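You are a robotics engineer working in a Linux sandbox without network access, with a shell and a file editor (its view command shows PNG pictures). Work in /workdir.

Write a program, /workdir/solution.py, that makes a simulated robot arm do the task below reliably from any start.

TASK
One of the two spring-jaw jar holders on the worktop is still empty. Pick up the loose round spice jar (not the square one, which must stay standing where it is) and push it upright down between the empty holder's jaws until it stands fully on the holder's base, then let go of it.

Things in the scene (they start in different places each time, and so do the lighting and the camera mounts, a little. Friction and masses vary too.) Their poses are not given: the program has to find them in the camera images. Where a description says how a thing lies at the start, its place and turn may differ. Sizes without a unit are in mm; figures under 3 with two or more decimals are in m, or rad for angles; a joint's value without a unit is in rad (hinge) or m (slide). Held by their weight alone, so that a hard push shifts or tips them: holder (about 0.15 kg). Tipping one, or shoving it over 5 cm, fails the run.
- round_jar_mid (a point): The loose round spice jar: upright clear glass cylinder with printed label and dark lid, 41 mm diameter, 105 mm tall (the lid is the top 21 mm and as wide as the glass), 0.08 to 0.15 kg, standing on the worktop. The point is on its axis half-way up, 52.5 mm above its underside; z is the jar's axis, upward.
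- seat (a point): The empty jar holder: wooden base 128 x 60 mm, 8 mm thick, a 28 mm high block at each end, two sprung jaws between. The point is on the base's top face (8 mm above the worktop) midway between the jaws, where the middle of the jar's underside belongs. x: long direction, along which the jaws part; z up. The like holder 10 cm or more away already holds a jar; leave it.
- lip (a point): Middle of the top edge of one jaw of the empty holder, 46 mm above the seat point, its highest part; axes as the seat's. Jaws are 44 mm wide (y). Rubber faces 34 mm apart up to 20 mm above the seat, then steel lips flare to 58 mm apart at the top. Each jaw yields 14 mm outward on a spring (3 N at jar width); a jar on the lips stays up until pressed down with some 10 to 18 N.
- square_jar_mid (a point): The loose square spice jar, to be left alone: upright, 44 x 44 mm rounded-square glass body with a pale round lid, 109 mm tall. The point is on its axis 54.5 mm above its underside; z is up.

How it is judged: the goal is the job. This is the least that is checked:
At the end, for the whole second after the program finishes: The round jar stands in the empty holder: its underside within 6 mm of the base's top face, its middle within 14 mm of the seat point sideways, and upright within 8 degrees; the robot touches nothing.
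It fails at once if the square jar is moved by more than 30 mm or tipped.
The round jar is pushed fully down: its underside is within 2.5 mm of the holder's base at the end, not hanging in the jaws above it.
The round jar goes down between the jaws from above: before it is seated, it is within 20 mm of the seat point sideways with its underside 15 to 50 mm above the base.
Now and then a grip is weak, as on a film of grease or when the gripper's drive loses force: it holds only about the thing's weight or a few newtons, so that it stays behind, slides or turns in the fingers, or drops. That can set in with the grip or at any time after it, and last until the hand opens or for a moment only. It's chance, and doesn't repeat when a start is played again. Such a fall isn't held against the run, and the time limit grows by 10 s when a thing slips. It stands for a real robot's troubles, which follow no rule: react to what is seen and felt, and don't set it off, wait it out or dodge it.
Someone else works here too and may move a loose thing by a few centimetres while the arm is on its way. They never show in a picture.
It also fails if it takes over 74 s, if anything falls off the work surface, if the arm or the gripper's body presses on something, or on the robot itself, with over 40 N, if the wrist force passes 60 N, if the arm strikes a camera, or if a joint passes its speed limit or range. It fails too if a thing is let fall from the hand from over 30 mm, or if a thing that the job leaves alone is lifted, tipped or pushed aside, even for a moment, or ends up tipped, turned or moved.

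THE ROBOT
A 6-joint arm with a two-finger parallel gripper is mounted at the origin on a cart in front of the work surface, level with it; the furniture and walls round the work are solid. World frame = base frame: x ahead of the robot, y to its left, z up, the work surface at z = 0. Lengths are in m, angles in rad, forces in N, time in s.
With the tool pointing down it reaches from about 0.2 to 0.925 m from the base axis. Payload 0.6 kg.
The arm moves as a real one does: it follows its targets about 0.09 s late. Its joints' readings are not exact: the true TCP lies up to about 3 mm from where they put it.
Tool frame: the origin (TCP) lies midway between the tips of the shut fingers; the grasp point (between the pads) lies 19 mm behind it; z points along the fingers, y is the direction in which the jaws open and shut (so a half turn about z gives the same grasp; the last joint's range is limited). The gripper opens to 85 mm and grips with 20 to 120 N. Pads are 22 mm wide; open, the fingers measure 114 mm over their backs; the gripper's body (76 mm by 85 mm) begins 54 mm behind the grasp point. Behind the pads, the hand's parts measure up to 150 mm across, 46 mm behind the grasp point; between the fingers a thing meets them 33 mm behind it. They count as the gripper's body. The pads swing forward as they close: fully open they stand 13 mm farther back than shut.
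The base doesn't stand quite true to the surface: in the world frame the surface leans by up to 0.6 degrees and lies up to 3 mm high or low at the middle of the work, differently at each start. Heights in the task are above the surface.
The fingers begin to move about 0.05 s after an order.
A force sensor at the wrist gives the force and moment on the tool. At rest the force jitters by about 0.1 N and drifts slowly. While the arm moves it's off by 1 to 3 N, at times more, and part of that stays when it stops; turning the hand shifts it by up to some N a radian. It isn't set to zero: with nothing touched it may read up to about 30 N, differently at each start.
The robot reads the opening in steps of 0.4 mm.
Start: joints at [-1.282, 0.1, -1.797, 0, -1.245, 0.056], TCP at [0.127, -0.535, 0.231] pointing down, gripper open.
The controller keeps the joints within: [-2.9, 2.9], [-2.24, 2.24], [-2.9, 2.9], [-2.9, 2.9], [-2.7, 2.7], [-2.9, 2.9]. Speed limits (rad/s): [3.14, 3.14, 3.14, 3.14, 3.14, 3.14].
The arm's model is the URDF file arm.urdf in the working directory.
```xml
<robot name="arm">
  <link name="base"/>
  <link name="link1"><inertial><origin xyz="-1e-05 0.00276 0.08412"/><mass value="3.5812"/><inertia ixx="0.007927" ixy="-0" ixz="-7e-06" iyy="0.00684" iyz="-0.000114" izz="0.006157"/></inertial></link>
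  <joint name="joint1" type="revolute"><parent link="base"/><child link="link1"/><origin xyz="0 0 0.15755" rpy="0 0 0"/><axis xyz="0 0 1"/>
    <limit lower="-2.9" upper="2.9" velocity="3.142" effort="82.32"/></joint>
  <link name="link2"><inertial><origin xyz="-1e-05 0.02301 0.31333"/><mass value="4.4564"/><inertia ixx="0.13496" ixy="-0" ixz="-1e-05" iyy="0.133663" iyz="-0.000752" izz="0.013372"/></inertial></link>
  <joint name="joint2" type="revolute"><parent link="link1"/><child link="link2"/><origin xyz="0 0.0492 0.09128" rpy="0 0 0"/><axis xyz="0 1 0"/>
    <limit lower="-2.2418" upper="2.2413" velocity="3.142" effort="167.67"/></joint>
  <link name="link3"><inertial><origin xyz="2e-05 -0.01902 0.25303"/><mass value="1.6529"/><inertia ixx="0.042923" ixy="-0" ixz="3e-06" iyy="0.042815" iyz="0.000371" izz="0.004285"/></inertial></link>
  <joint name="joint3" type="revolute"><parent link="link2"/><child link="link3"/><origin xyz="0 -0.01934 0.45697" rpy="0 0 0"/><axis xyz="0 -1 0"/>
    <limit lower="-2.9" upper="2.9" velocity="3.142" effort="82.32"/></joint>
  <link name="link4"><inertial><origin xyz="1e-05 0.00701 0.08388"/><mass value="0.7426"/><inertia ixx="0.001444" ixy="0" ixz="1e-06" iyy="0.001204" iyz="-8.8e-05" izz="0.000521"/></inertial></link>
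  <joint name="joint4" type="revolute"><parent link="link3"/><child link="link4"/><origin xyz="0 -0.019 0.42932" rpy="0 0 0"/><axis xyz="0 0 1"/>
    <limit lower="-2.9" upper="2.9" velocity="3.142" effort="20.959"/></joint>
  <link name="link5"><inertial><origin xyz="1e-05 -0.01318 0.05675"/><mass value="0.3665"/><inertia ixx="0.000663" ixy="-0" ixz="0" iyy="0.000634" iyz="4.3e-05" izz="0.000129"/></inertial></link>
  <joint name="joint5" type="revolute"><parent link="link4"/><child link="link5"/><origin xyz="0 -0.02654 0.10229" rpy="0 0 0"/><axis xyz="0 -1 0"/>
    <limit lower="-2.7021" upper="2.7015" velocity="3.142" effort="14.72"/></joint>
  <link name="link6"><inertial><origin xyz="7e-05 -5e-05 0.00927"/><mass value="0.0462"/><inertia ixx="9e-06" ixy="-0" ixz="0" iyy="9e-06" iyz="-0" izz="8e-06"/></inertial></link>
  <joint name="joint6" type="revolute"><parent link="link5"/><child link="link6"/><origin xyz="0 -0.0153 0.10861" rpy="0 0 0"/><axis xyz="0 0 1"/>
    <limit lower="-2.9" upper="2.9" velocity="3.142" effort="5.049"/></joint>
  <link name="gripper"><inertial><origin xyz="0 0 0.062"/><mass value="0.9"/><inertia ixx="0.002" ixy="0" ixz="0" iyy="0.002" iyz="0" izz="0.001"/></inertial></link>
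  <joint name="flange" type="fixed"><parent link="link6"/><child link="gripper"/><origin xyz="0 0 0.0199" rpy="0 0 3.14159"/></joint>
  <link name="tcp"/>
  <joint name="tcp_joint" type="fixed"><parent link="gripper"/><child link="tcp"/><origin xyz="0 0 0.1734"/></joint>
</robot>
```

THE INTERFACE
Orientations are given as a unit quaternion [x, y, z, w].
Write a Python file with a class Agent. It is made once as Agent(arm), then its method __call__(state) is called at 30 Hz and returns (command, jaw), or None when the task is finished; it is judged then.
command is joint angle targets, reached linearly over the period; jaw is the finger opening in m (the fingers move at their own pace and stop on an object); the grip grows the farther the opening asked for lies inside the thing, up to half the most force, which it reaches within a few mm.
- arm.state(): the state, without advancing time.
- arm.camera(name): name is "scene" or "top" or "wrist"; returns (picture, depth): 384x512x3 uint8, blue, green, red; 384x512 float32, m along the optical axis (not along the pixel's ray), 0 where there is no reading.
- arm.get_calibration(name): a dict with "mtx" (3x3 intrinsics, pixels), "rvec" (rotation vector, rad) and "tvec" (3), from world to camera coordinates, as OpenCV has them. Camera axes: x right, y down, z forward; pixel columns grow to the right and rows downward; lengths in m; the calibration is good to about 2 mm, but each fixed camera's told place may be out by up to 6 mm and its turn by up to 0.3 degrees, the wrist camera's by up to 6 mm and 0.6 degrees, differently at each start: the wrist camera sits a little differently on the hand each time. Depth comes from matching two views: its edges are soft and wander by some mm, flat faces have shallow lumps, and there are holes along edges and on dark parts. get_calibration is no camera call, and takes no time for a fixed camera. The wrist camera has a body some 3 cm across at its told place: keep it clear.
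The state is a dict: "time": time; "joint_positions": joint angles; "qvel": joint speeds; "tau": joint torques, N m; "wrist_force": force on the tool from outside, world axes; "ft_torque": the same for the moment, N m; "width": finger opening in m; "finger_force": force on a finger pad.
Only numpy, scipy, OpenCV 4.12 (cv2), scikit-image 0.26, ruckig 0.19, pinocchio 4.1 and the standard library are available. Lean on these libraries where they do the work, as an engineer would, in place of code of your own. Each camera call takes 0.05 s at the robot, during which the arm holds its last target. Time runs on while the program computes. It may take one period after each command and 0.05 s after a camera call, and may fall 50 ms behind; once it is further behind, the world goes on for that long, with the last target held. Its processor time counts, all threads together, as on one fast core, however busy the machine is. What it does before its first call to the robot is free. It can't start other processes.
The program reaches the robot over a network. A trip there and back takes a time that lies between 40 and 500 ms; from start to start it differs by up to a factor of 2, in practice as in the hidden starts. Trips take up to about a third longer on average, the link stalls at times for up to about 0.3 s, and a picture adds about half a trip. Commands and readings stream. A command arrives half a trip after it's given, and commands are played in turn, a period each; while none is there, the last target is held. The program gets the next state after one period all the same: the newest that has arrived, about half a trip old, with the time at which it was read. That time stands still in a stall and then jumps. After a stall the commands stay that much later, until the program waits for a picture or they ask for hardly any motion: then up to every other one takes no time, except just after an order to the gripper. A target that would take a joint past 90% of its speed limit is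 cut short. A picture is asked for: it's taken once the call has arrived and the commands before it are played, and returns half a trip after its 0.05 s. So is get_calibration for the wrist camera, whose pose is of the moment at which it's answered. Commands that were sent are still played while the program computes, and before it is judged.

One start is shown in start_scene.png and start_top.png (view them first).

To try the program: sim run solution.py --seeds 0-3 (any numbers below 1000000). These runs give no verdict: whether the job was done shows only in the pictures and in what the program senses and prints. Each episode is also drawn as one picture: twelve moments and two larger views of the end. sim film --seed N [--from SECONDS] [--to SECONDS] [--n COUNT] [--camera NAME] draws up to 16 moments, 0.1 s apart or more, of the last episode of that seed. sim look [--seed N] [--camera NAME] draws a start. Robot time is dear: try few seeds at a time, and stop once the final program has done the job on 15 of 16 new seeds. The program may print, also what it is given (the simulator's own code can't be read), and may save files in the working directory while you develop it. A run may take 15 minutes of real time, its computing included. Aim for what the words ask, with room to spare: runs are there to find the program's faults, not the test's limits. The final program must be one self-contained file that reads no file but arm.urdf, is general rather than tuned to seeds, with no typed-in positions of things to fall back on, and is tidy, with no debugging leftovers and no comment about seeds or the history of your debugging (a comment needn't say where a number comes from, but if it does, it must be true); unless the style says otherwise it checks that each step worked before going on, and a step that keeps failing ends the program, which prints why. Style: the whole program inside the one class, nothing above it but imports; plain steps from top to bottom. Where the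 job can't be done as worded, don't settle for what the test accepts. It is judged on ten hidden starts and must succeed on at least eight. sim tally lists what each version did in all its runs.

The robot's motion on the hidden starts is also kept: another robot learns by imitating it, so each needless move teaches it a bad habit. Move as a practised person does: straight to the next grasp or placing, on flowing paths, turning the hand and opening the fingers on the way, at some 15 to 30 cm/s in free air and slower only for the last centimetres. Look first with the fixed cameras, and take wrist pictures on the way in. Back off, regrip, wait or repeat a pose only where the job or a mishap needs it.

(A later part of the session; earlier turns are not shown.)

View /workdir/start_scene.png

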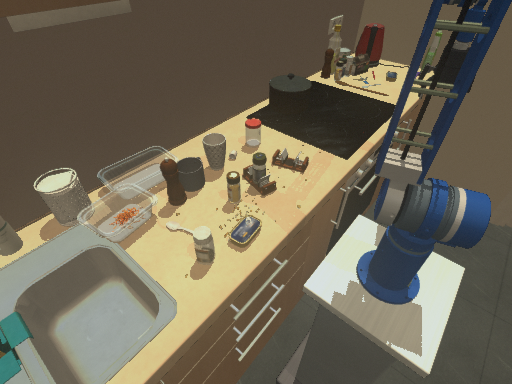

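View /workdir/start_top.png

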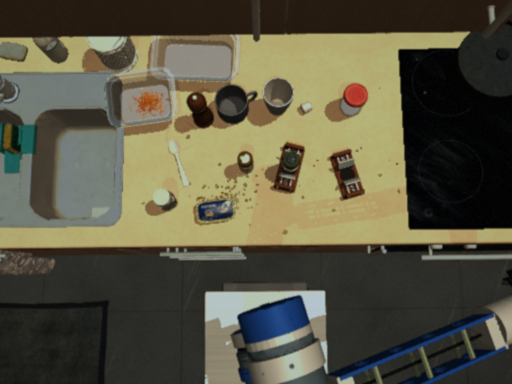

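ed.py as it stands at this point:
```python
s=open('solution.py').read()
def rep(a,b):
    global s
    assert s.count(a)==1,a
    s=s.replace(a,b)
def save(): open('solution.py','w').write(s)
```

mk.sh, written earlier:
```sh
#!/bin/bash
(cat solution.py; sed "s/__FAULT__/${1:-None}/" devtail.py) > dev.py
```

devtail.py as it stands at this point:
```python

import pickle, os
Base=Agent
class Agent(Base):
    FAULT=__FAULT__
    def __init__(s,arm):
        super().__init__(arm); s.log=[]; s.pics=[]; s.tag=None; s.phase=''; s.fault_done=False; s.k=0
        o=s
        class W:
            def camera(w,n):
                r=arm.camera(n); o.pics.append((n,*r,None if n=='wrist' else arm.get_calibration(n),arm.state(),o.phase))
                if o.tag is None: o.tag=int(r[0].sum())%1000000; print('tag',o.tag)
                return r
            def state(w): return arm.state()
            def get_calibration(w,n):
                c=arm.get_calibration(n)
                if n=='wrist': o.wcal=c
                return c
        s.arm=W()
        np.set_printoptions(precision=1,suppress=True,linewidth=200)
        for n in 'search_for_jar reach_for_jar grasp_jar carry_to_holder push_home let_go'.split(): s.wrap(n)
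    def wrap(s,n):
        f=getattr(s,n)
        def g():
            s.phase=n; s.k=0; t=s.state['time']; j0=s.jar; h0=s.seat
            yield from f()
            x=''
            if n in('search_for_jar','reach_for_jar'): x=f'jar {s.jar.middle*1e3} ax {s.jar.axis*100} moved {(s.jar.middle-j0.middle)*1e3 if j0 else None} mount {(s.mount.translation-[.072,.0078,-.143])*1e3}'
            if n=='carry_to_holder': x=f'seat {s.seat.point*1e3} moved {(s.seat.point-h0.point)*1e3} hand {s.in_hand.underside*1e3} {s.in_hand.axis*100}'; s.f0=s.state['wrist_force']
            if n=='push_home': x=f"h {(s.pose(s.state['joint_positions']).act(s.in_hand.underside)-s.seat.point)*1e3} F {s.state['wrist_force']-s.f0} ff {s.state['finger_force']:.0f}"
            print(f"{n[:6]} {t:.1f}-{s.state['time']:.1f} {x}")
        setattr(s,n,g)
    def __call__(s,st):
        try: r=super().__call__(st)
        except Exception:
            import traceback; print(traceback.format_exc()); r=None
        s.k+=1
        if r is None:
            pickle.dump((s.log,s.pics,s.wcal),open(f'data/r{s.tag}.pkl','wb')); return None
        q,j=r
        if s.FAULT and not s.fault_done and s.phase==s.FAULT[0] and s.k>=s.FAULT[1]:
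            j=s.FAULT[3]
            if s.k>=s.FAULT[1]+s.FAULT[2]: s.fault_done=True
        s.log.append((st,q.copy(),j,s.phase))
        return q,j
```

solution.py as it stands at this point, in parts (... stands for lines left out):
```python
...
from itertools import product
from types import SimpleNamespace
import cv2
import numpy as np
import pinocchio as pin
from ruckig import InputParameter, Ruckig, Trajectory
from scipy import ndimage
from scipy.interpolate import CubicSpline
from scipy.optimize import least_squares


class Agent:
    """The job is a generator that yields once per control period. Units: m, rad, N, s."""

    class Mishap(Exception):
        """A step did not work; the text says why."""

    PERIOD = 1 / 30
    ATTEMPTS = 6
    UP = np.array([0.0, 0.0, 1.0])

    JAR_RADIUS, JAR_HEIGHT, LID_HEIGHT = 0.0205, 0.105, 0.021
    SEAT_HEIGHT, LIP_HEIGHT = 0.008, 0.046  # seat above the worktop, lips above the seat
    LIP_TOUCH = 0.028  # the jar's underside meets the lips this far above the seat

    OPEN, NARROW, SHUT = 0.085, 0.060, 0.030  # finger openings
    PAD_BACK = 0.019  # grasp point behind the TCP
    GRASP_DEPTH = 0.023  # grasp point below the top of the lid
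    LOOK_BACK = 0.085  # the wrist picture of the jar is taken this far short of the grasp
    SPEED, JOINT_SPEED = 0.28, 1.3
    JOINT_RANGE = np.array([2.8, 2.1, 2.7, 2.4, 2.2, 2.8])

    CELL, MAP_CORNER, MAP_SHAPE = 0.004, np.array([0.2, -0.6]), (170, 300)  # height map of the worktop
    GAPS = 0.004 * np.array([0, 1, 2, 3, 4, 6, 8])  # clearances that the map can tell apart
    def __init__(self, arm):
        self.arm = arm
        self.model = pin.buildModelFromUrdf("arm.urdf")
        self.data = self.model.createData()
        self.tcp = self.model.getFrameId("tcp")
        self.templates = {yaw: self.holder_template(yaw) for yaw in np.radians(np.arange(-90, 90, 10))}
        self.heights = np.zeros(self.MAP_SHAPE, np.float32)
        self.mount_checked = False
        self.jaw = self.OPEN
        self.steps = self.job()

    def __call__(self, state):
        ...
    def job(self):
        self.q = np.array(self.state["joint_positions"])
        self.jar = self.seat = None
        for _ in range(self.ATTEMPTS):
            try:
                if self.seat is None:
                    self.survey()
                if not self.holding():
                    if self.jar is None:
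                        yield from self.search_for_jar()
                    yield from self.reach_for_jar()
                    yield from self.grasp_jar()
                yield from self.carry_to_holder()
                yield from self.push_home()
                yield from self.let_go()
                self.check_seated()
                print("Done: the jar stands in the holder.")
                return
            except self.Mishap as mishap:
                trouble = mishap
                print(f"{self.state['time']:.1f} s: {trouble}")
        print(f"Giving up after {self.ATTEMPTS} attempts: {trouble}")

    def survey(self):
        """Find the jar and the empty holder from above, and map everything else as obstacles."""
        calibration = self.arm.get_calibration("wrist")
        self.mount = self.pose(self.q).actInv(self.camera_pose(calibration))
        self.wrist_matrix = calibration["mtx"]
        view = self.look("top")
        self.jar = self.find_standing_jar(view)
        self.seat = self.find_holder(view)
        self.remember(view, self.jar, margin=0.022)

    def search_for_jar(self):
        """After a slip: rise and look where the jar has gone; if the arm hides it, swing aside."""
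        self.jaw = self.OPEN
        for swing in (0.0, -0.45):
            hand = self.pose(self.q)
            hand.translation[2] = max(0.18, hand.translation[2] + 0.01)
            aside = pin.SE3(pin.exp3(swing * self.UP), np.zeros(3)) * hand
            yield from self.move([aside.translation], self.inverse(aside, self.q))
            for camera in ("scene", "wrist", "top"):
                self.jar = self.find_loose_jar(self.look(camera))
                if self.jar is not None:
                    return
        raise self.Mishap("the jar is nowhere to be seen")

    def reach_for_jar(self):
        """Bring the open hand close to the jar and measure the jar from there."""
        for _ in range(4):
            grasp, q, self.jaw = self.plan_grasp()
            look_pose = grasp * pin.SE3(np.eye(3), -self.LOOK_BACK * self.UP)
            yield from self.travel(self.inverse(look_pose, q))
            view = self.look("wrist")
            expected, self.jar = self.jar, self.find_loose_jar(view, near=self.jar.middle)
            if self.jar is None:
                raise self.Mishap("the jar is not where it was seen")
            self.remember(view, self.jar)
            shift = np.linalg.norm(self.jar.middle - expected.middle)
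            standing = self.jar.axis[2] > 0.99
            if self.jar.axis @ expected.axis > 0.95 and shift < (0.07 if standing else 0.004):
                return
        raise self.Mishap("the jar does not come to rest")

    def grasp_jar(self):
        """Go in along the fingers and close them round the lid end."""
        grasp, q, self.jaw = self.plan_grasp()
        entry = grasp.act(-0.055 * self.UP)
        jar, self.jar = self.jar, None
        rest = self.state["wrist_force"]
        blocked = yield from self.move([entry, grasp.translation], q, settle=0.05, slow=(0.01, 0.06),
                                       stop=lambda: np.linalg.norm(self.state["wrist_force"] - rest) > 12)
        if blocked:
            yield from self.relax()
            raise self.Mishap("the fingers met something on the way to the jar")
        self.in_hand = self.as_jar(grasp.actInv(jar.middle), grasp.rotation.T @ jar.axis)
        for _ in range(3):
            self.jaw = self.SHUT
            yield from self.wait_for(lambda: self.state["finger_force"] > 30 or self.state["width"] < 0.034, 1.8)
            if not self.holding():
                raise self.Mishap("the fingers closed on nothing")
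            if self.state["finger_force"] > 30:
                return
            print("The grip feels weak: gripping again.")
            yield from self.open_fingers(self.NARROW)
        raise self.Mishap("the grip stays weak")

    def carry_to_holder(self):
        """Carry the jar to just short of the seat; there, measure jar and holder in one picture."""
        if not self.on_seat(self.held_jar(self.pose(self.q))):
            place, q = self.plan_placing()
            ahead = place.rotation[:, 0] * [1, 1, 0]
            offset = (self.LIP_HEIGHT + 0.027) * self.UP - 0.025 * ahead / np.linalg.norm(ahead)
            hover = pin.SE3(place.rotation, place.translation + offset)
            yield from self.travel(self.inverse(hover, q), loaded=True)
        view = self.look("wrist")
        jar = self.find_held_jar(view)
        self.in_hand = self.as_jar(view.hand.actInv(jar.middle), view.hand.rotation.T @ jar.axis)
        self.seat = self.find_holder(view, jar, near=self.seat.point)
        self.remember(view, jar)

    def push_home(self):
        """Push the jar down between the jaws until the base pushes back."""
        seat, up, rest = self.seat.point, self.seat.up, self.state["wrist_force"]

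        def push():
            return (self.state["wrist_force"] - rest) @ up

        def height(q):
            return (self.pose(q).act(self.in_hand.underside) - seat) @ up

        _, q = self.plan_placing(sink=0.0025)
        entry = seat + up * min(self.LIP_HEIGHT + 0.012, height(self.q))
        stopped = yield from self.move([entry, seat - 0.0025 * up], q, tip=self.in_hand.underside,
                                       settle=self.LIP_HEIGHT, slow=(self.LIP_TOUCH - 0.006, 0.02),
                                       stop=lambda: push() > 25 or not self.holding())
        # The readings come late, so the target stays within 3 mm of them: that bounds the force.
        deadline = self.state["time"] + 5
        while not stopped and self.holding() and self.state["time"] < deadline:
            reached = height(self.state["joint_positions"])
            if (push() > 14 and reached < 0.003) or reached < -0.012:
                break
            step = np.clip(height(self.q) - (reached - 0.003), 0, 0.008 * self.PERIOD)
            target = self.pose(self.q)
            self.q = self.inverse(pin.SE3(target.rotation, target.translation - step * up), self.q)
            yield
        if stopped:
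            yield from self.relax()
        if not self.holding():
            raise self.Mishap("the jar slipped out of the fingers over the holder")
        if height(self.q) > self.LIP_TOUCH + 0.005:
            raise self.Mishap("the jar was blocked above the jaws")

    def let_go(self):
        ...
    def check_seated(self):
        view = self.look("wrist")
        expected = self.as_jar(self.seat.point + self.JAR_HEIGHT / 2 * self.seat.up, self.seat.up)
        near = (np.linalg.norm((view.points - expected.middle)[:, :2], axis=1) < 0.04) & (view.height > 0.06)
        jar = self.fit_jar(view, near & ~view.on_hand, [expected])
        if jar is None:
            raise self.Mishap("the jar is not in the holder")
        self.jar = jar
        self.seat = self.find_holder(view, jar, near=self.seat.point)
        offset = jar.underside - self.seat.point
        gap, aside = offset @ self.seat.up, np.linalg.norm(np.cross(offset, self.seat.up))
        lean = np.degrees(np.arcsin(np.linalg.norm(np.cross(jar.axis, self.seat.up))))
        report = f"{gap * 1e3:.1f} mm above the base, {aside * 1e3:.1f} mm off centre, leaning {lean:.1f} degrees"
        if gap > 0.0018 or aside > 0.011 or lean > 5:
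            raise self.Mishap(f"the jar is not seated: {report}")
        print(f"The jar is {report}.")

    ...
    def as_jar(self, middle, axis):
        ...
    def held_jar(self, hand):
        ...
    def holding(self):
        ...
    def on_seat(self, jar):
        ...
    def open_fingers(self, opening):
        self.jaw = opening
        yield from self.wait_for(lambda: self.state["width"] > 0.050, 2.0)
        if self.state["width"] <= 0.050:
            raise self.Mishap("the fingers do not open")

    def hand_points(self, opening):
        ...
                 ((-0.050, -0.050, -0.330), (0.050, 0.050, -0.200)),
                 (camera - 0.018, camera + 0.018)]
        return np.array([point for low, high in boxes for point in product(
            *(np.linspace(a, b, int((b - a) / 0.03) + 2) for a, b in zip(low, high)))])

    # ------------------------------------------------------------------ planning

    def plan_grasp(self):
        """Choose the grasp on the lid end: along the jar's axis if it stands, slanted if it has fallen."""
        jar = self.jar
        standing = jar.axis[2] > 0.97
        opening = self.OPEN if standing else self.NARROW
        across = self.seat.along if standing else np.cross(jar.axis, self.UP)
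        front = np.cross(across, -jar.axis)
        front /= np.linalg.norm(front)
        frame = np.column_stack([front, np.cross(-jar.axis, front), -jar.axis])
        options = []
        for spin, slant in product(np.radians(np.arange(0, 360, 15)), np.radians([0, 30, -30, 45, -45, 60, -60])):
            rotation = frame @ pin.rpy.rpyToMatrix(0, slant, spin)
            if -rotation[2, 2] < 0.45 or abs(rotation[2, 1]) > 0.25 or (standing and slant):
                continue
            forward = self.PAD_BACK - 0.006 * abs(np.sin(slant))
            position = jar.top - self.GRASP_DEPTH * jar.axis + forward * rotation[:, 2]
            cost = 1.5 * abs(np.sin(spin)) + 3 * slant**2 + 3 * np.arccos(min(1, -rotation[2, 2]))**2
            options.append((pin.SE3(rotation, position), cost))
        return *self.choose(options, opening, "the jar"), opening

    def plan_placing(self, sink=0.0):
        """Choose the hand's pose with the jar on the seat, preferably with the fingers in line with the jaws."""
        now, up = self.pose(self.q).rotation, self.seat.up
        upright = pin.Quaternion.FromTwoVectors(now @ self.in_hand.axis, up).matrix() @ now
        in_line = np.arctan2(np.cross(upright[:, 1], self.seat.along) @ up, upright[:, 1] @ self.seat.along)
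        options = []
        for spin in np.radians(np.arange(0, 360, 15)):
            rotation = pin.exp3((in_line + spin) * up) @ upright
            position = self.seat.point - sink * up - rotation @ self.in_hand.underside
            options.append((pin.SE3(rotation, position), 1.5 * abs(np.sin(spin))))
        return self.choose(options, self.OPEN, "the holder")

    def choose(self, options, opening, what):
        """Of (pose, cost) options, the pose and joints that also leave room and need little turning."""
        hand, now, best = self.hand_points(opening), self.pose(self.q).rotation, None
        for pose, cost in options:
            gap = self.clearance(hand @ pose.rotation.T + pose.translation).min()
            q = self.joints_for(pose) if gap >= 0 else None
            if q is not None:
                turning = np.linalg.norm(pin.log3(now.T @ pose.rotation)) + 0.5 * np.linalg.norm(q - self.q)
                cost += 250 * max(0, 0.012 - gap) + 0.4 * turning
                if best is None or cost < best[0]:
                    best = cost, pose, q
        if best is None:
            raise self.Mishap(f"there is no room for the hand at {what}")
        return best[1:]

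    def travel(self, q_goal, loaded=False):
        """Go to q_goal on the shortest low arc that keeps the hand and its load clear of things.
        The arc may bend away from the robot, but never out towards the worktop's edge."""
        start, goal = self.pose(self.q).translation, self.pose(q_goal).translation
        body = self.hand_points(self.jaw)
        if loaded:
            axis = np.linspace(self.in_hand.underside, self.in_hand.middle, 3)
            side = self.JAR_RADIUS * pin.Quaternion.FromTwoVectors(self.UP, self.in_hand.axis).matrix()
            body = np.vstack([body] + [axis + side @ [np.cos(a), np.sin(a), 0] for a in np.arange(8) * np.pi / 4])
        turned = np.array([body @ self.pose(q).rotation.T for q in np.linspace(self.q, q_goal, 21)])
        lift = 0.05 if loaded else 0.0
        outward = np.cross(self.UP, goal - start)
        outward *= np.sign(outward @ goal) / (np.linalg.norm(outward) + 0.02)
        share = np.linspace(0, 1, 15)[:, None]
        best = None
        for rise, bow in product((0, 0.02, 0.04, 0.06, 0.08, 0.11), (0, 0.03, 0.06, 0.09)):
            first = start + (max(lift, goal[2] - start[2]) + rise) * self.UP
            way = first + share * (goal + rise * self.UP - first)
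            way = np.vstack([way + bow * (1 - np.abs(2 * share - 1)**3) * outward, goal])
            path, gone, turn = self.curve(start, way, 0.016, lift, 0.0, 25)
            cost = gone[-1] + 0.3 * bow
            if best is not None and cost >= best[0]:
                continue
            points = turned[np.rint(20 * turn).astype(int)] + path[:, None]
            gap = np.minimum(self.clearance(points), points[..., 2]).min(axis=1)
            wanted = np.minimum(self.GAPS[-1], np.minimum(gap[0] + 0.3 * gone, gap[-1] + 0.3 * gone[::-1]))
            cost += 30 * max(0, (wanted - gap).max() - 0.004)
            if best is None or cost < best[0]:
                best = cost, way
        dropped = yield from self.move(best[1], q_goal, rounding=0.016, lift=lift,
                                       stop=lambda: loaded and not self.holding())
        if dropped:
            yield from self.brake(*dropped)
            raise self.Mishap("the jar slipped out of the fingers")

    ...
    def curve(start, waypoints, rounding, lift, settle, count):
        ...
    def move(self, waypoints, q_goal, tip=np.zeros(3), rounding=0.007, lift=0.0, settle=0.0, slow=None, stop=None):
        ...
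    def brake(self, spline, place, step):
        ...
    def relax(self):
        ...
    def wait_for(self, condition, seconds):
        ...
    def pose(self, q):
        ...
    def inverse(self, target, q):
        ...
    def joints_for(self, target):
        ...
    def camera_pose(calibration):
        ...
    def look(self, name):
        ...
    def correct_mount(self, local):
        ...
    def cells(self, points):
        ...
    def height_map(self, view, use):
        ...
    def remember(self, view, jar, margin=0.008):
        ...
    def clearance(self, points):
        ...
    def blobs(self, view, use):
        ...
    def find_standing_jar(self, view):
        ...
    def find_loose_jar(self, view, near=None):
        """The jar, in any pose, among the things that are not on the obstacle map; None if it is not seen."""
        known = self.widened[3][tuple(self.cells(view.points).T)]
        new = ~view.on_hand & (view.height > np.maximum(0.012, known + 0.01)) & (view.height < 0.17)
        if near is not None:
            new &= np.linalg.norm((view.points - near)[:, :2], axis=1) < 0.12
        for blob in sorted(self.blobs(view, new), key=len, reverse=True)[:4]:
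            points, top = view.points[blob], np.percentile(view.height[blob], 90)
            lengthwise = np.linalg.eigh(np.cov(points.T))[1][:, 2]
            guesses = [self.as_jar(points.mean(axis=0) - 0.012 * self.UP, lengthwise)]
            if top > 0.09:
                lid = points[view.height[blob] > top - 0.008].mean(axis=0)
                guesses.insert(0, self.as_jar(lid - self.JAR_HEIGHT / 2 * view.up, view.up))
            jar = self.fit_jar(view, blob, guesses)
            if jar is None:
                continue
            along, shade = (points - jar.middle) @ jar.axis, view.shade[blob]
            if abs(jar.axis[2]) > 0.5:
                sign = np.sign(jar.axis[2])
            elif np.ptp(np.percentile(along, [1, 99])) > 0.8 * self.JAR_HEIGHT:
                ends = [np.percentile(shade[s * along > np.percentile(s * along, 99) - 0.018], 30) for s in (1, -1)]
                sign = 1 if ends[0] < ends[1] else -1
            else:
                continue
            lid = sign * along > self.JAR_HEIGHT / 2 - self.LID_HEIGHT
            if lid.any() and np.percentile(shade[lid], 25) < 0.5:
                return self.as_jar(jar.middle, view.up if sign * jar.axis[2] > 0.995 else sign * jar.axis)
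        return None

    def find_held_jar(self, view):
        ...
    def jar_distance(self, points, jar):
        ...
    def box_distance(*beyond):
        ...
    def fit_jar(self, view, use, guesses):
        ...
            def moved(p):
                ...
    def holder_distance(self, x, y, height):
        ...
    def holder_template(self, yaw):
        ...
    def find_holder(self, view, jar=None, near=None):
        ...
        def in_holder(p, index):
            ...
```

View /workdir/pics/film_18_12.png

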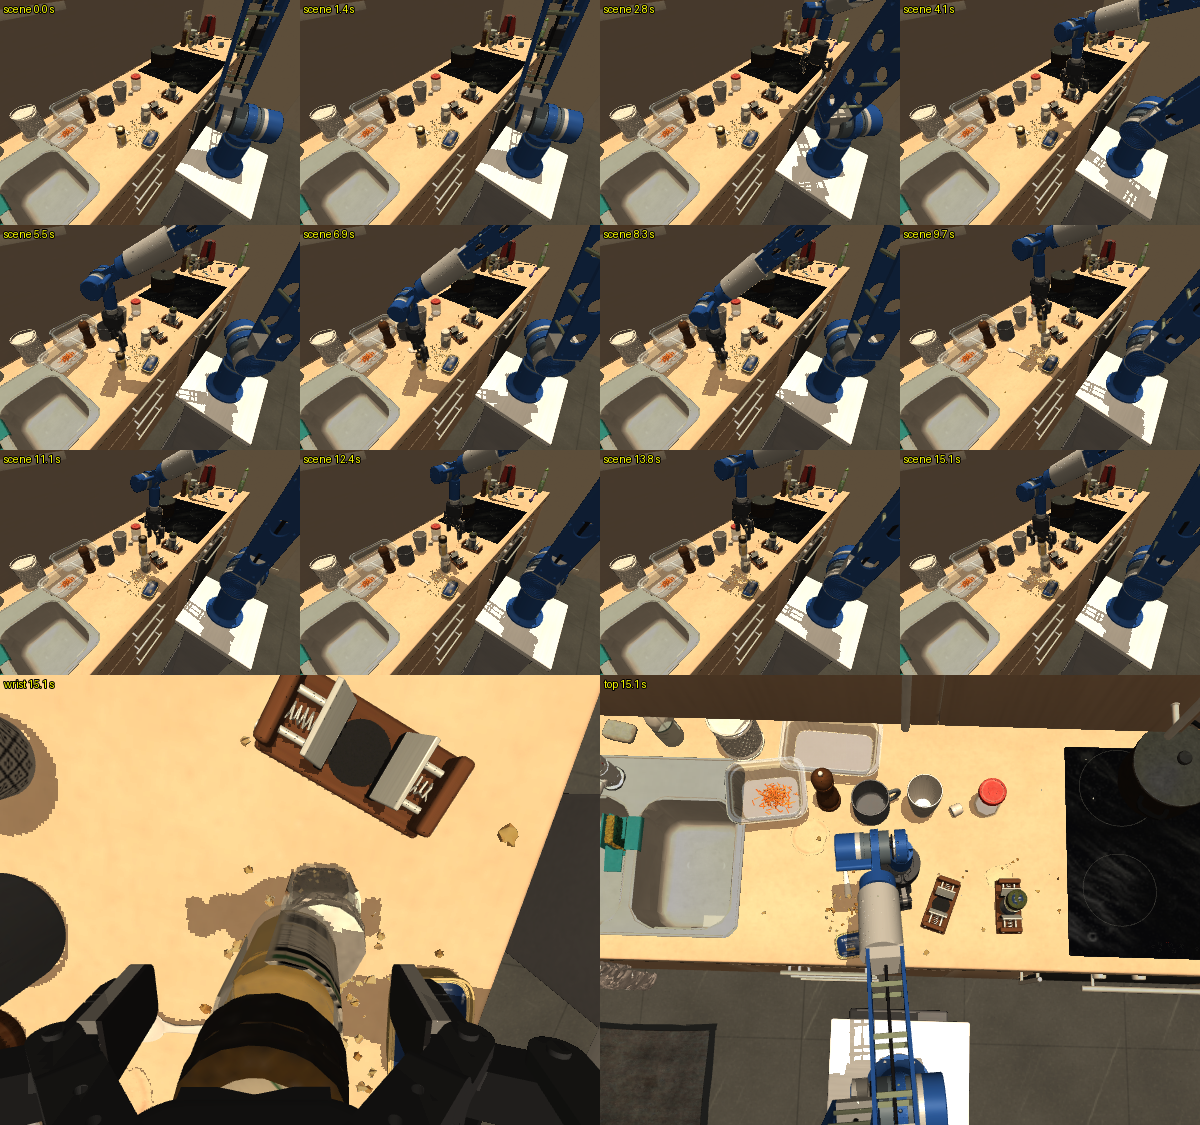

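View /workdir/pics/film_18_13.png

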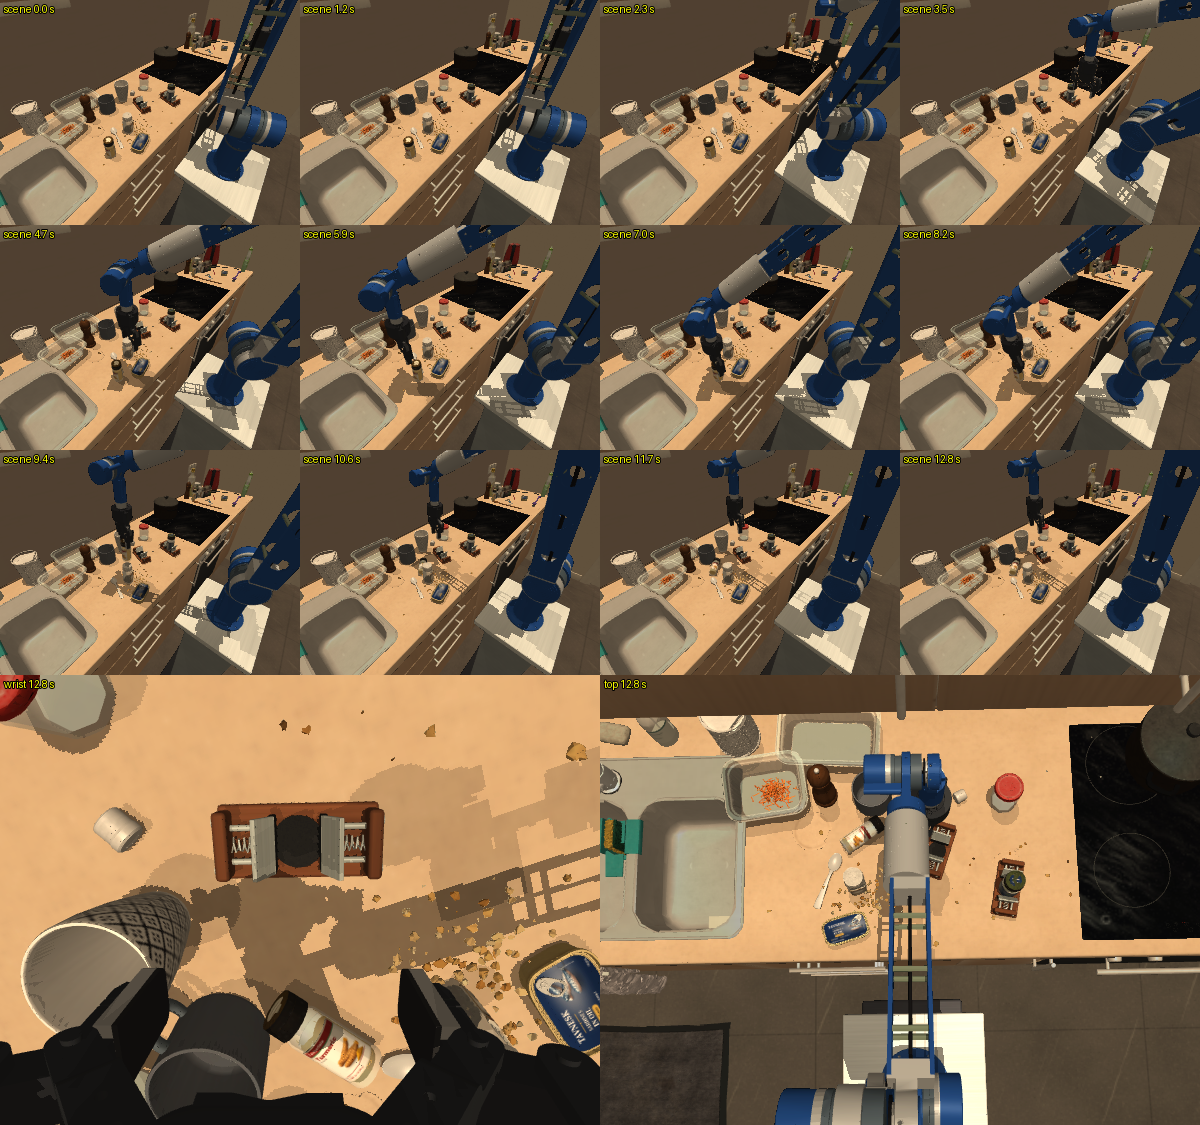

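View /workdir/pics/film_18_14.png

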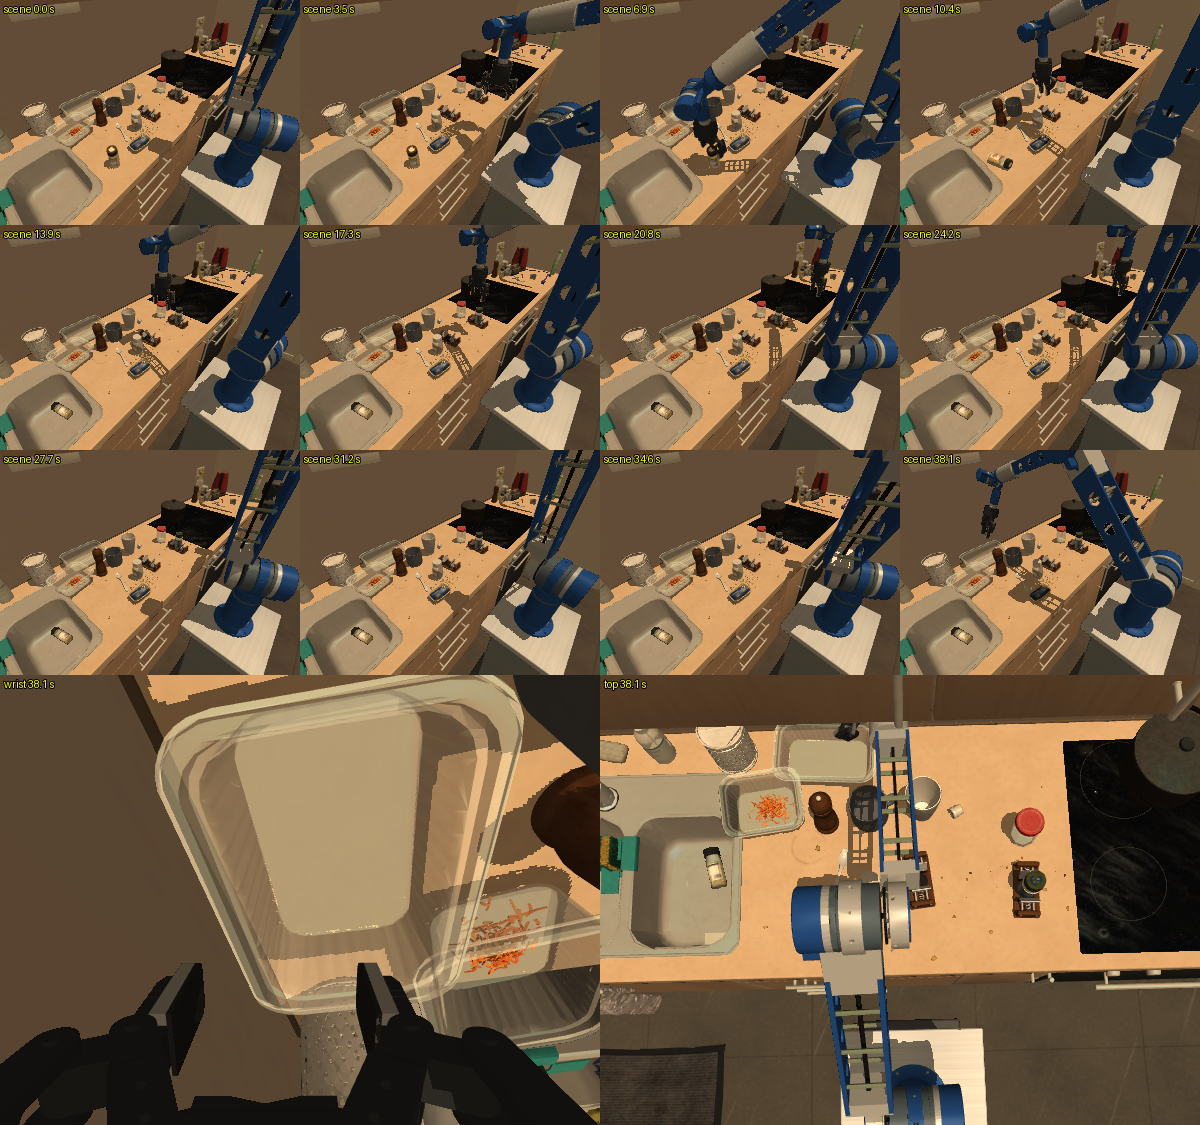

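```bash
cd /workdir; python3 - <<'E'
from ed import *
import ed
rep('''        """A step did not work; the text says why."""
''','''        """A step did not work; the text says why."""

    class Hopeless(Mishap):
        """Trying again would not help."""
''')
rep("0.085, 0.060, 0.030","0.085, 0.056, 0.030")
rep("np.zeros(self.MAP_SHAPE, np.float32)","np.full(self.MAP_SHAPE, -1, np.float32)")
a=ed.s.index("        for _ in range(self.ATTEMPTS):");b=ed.s.index("    def survey")
ed.s=ed.s[:a]+'''        for _ in range(self.ATTEMPTS):
            try:
                if self.seat is None:
                    self.survey()
                if not self.holding():
                    if self.jar is None:
                        yield from self.search_for_jar()
                    yield from self.reach_for_jar()
                    yield from self.grasp_jar()
                if abs(self.in_hand.axis[2]) < 0.3:
                    yield from self.lay_in_the_open()
                    yield from self.reach_for_jar()
                    yield from self.grasp_jar()
                yield from self.carry_to_holder()
                yield from self.push_home()
                yield from self.let_go()
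                self.check_seated()
                return
            except self.Mishap as mishap:
                trouble = mishap
                if isinstance(mishap, self.Hopeless):
                    break
                print(f"{self.state['time']:.1f} s: {mishap}.")
        print(f"Giving up: {trouble}.")

'''+ed.s[b:]
rep('''print(f"The jar is {report}.")''','''print(f"Done: the jar is in the holder, {report}.")''')
rep('''        self.remember(view, self.jar, margin=0.022)
''','''        self.front_edge = np.percentile(view.points[np.abs(view.height) < 0.005, 0], 1)
        self.remember(view, self.jar, margin=0.022)
''')
rep('''            hand.translation[2] = max(0.18, hand.translation[2] + 0.01)
            aside = pin.SE3(pin.exp3(swing * self.UP), np.zeros(3)) * hand
            yield from self.move([aside.translation], self.inverse(aside, self.q))
''','''            if swing or hand.translation[2] < 0.17:
                hand.translation[2] = max(0.18, hand.translation[2])
                aside = pin.SE3(pin.exp3(swing * self.UP), np.zeros(3)) * hand
                yield from self.move([aside.translation], self.inverse(aside, self.q))
''')
rep('''self.Mishap("the jar is nowhere to be seen")''','''self.Hopeless("the jar is nowhere to be seen on the worktop")''')
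a=ed.s.index("        for _ in range(4):");b=ed.s.index("    def grasp_jar")
ed.s=ed.s[:a]+'''        for _ in range(4):
            expected, self.jar = self.jar, None
            grasp, q, self.jaw = self.plan_grasp(expected)
            look_pose = grasp * pin.SE3(np.eye(3), -self.LOOK_BACK * self.UP)
            yield from self.travel(self.inverse(look_pose, q))
            view = self.look("wrist")
            self.jar = self.find_loose_jar(view, near=expected.middle)
            if self.jar is None:
                raise self.Mishap("the jar is not where it was seen")
            self.remember(view, self.jar)
            leeway = 0.07 if self.jar.axis[2] > 0.99 else 0.004  # a fallen jar may still be rolling
            if self.jar.axis @ expected.axis > 0.95 and np.linalg.norm(self.jar.middle - expected.middle) < leeway:
                return
        raise self.Mishap("the jar does not come to rest")

'''+ed.s[b:]
rep('''        grasp, q, self.jaw = self.plan_grasp()
        entry = grasp.act(-0.055 * self.UP)
        jar, self.jar = self.jar, None
        rest = self.state["wrist_force"]
''','''        jar, self.jar = self.jar, None
        grasp, q, self.jaw = self.plan_grasp(jar)
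        if np.linalg.norm(pin.log3(self.pose(self.q).rotation.T @ grasp.rotation)) > 0.6:
            yield from self.travel(self.inverse(grasp * pin.SE3(np.eye(3), -self.LOOK_BACK * self.UP), q))
        entry, rest = grasp.act(-0.055 * self.UP), self.state["wrist_force"]
''')
rep("Go in along the fingers and close them round the lid end.","Go in along the fingers and close them round the jar.")
rep('''    def carry_to_holder(self):
''','''    def lay_in_the_open(self):
        """A jar held crosswise cannot be pushed home: lay it where the hand can get at its lid end."""
        place, q = self.plan_laying()
        yield from self.travel(self.inverse(pin.SE3(place.rotation, place.translation + 0.025 * self.UP), q), True)
        yield from self.move([place.translation], q, slow=(0.005, 0.03))
        yield from self.open_fingers(self.NARROW)
        raised = pin.SE3(place.rotation, place.translation + 0.07 * self.UP)
        yield from self.move([raised.translation], self.inverse(raised, q))
        self.jar = self.held_jar(place)

    def carry_to_holder(self):
''')
rep('''        self.remember(view, jar)
''','''        self.remember(view, jar, margin=0.02)
''')
rep('''        deadline = self.state["time"] + 5
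''','''        # A weakly held jar slides up until the hand itself pushes it, hence the extra depth.
        below_pads = (self.in_hand.underside + self.PAD_BACK * self.UP) @ -self.in_hand.axis
        deepest = self.JAR_HEIGHT - self.GRASP_DEPTH - below_pads - 0.014
        deadline = self.state["time"] + 8
''')
rep("reached < -0.012","reached < deepest")
rep('''> 0.050, 2.0)''','''> 0.049, 2.0)''')
rep('''<= 0.050:''','''<= 0.049:''')
a=ed.s.index("    def plan_grasp");b=ed.s.index("    def plan_placing")
ed.s=ed.s[:a]+'''    def plan_grasp(self, jar):
        """Choose the grasp: on the lid end, along the jar's axis if it stands and slanted if it has
        fallen; crosswise anywhere along it only if the lid end is hemmed in."""
        standing = jar.axis[2] > 0.97
        opening = self.OPEN if standing else self.NARROW
        across = self.seat.along if standing else np.cross(jar.axis, self.UP)
        front = np.cross(across, -jar.axis)
        front /= np.linalg.norm(front)
        frame = np.column_stack([front, np.cross(-jar.axis, front), -jar.axis])
        holds = [(0, self.GRASP_DEPTH)]
        if not standing:
            holds += product(np.radians([30, -30, 45, -45, 60, -60]), [self.GRASP_DEPTH])
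            holds += product(np.radians([90, -90]), np.linspace(0.015, 0.090, 7))
        options = []
        for spin, (slant, depth) in product(np.radians(np.arange(0, 360, 15)), holds):
            rotation = frame @ pin.rpy.rpyToMatrix(0, slant, spin)
            tilt = np.arccos(min(1, -rotation[2, 2]))
            if tilt < 1.1 and abs(rotation[2, 1]) < 0.25:
                position = jar.top - depth * jar.axis + (self.PAD_BACK - 0.005 * abs(np.sin(slant))) * rotation[:, 2]
                cost = 1.5 * abs(np.sin(spin)) + 3 * slant**2 + 3 * tilt**2 + 20 * abs(depth - self.JAR_HEIGHT / 2)
                options.append((pin.SE3(rotation, position), cost))
        return *self.choose(options, opening, "the jar"), opening

    def plan_laying(self):
        """Choose the hand's pose with the jar lying on a bare spot, and a free lane beyond its lid."""
        hand = self.pose(self.q)
        jar = self.held_jar(hand)
        level = pin.Quaternion.FromTwoVectors(jar.axis, jar.axis * [1, 1, 0]).matrix() @ hand.rotation
        height = self.seat.point[2] - self.SEAT_HEIGHT + self.JAR_RADIUS + 0.003
        spots = np.array(list(product(self.front_edge + np.arange(0.11, 0.28, 0.02),
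                                      jar.middle[1] + np.arange(-0.24, 0.25, 0.02), [height])))
        spots = spots[self.heights[tuple(np.clip(self.cells(spots), 0, np.array(self.MAP_SHAPE) - 1).T)] > -1]
        options = []
        for spin in np.radians(np.arange(0, 360, 30)):
            rotation = pin.exp3(spin * self.UP) @ level
            axis = rotation @ self.in_hand.axis
            lane = np.array([along * axis + aside * np.cross(self.UP, axis) + (max(0, along - 0.08) - 0.015) * self.UP
                             for along in np.arange(-0.055, 0.21, 0.02) for aside in (-0.04, 0, 0.04)])
            gaps = self.clearance(spots[:, None] + lane).min(axis=1)
            costs = 6 * np.linalg.norm(spots - jar.middle, axis=1) + 200 * np.maximum(0, 0.016 - gaps)
            position = spots[costs.argmin()] - rotation @ self.in_hand.middle
            options.append((pin.SE3(rotation, position), costs.min() + max(0, axis[0])))
        return self.choose(options, self.NARROW, "any bare spot")

'''+ed.s[b:]
rep('''        for pose, cost in options:
''','''        hand = np.vstack([hand - back * self.UP for back in (0, self.LOOK_BACK / 2, self.LOOK_BACK)])
        for pose, cost in options:
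''')
rep('''clear of things.
        The arc may bend away from the robot, but never out towards the worktop's edge."""''','''clear of things,
        and the load well inside the worktop's edge."""''')
a=ed.s.index("        outward = np.cross");b=ed.s.index("            points = turned")
ed.s=ed.s[:a]+'''        first = start + max(lift, goal[2] - start[2]) * self.UP
        sideways = np.cross(self.UP, goal - start)
        sideways /= np.linalg.norm(sideways) + 0.02
        phase = -np.cos(np.linspace(0, np.pi, 21))[:, None]
        line = first + (phase + 1) / 2 * (goal - first)
        best = None
        for rise, bow in product((0, 0.02, 0.05, 0.08, 0.11), (0, 0.025, -0.025, 0.05, -0.05, 0.08, -0.08)):
            way = line + rise * np.sqrt(1 - phase**4) * self.UP + bow * (1 - np.abs(phase)**3) * sideways
            path, gone, turn = self.curve(start, way, 0.016, lift, 0.0, 30)
            cost = gone[-1] + 1.5 * rise + 0.3 * abs(bow)
            if loaded:
                cost += 10 * max(0, min(self.front_edge + 0.07, start[0], goal[0]) - path[:, 0].min())
            if best is not None and cost >= best[0]:
                continue
'''+ed.s[b:]
rep('''        new = ~view.on_hand & (view.height > np.maximum(0.012, known + 0.01)) & (view.height < 0.17)
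''','''        mapped = ndimage.binary_closing(self.heights > -1, iterations=3)[tuple(self.cells(view.points).T)]
        new = mapped & ~view.on_hand & (view.height > np.maximum(0.012, known + 0.01)) & (view.height < 0.25)
''')
rep("> 0.8 * self.JAR_HEIGHT","> 0.7 * self.JAR_HEIGHT")
ed.save()
E
sed -i "s/reach_for_jar grasp_jar carry/reach_for_jar grasp_jar lay_in_the_open carry/" devtail.py
./mk.sh "('carry_to_holder',42,8,0.05)"; sim run dev.py --seeds 12-15
```

```text
seed 12: ran (13.2 s, 0.12 s of it while the program computed)
  peaks (forces smoothed over 0.04 s; joint_speed as a share of its limit): {'wrist_N': 1.61, 'joint_speed': 0.26}
  printed:
    tag 529994
    5.7 s: the jar is not where it was seen.
    Giving up: the jar is nowhere to be seen on the worktop.
seed 13: ran (14.72 s, 0.17 s of it while the program computed)
  peaks (forces smoothed over 0.04 s; joint_speed as a share of its limit): {'wrist_N': 5.92, 'joint_speed': 0.27}; upsets: ['round_jar was moved 32 mm at 4.3 s']
  printed:
    tag 180332
    reach_ 0.6-5.6 jar [384.6 248.4  54.3] ax [  1.1  -0.2 100. ] moved [-21.1 -26.9   1.8] mount [ 0.2 -1.8  3.1]
    grasp_ 5.6-7.6 
    10.1 s: the jar slipped out of the fingers.
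    search 10.1-11.4 jar [526.2 -14.2  23.3] ax [ 92.3 -38.4  -1.6] moved None mount [ 0.2 -1.8  3.1]
    11.4 s: there is no room for the hand at the jar.
    search 11.4-11.8 jar [526.3 -13.7  23.2] ax [ 92.6 -37.7  -3.2] moved None mount [ 0.2 -1.8  3.1]
    11.8 s: there is no room for the hand at the jar.
    search 11.8-12.3 jar [526.2 -13.6  23. ] ax [ 93.3 -35.6  -4.5] moved None mount [ 0.2 -1.8  3.1]
    12.3 s: there is no room for the hand at the jar.
    search 12.3-12.8 jar [526.8 -14.3  23.3] ax [ 92.2 -38.7  -1.8] moved None mount [ 0.2 -1.8  3.1]
    12.8 s: there is no room for the hand at the jar.
    search 12.8-13.2 jar [526.2 -13.6  23. ] ax [ 92.7 -37.5  -1.9] moved None mount [ 0.2 -1.8  3.1]
    13.2 s: there is no room for the hand at the jar.
    Giving up: there is no room for the hand at the jar.
seed 14: ran (12.83 s, 0.15 s of it while the program computed)
  peaks (forces smoothed over 0.04 s; joint_speed as a share of its limit): {'wrist_N': 0.87, 'joint_speed': 0.25}
  printed:
    tag 601701
    5.7 s: the jar is not where it was seen.
    Giving up: the jar is nowhere to be seen on the worktop.
seed 15: ran (11.17 s, 0.09 s of it while the program computed)
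  peaks (forces smoothed over 0.04 s; joint_speed as a share of its limit): {'wrist_N': 0.9, 'joint_speed': 0.23}
  printed:
    tag 754471
    4.6 s: the jar is not where it was seen.
    Giving up: the jar is nowhere to be seen on the worktop.
seed 12 drawn, picture: /workdir/pics/film_22_12.png
seed 13 drawn, picture: /workdir/pics/film_22_13.png
seed 14 drawn, picture: /workdir/pics/film_22_14.png
seed 15 drawn, picture: /workdir/pics/film_22_15.png
4 run
```

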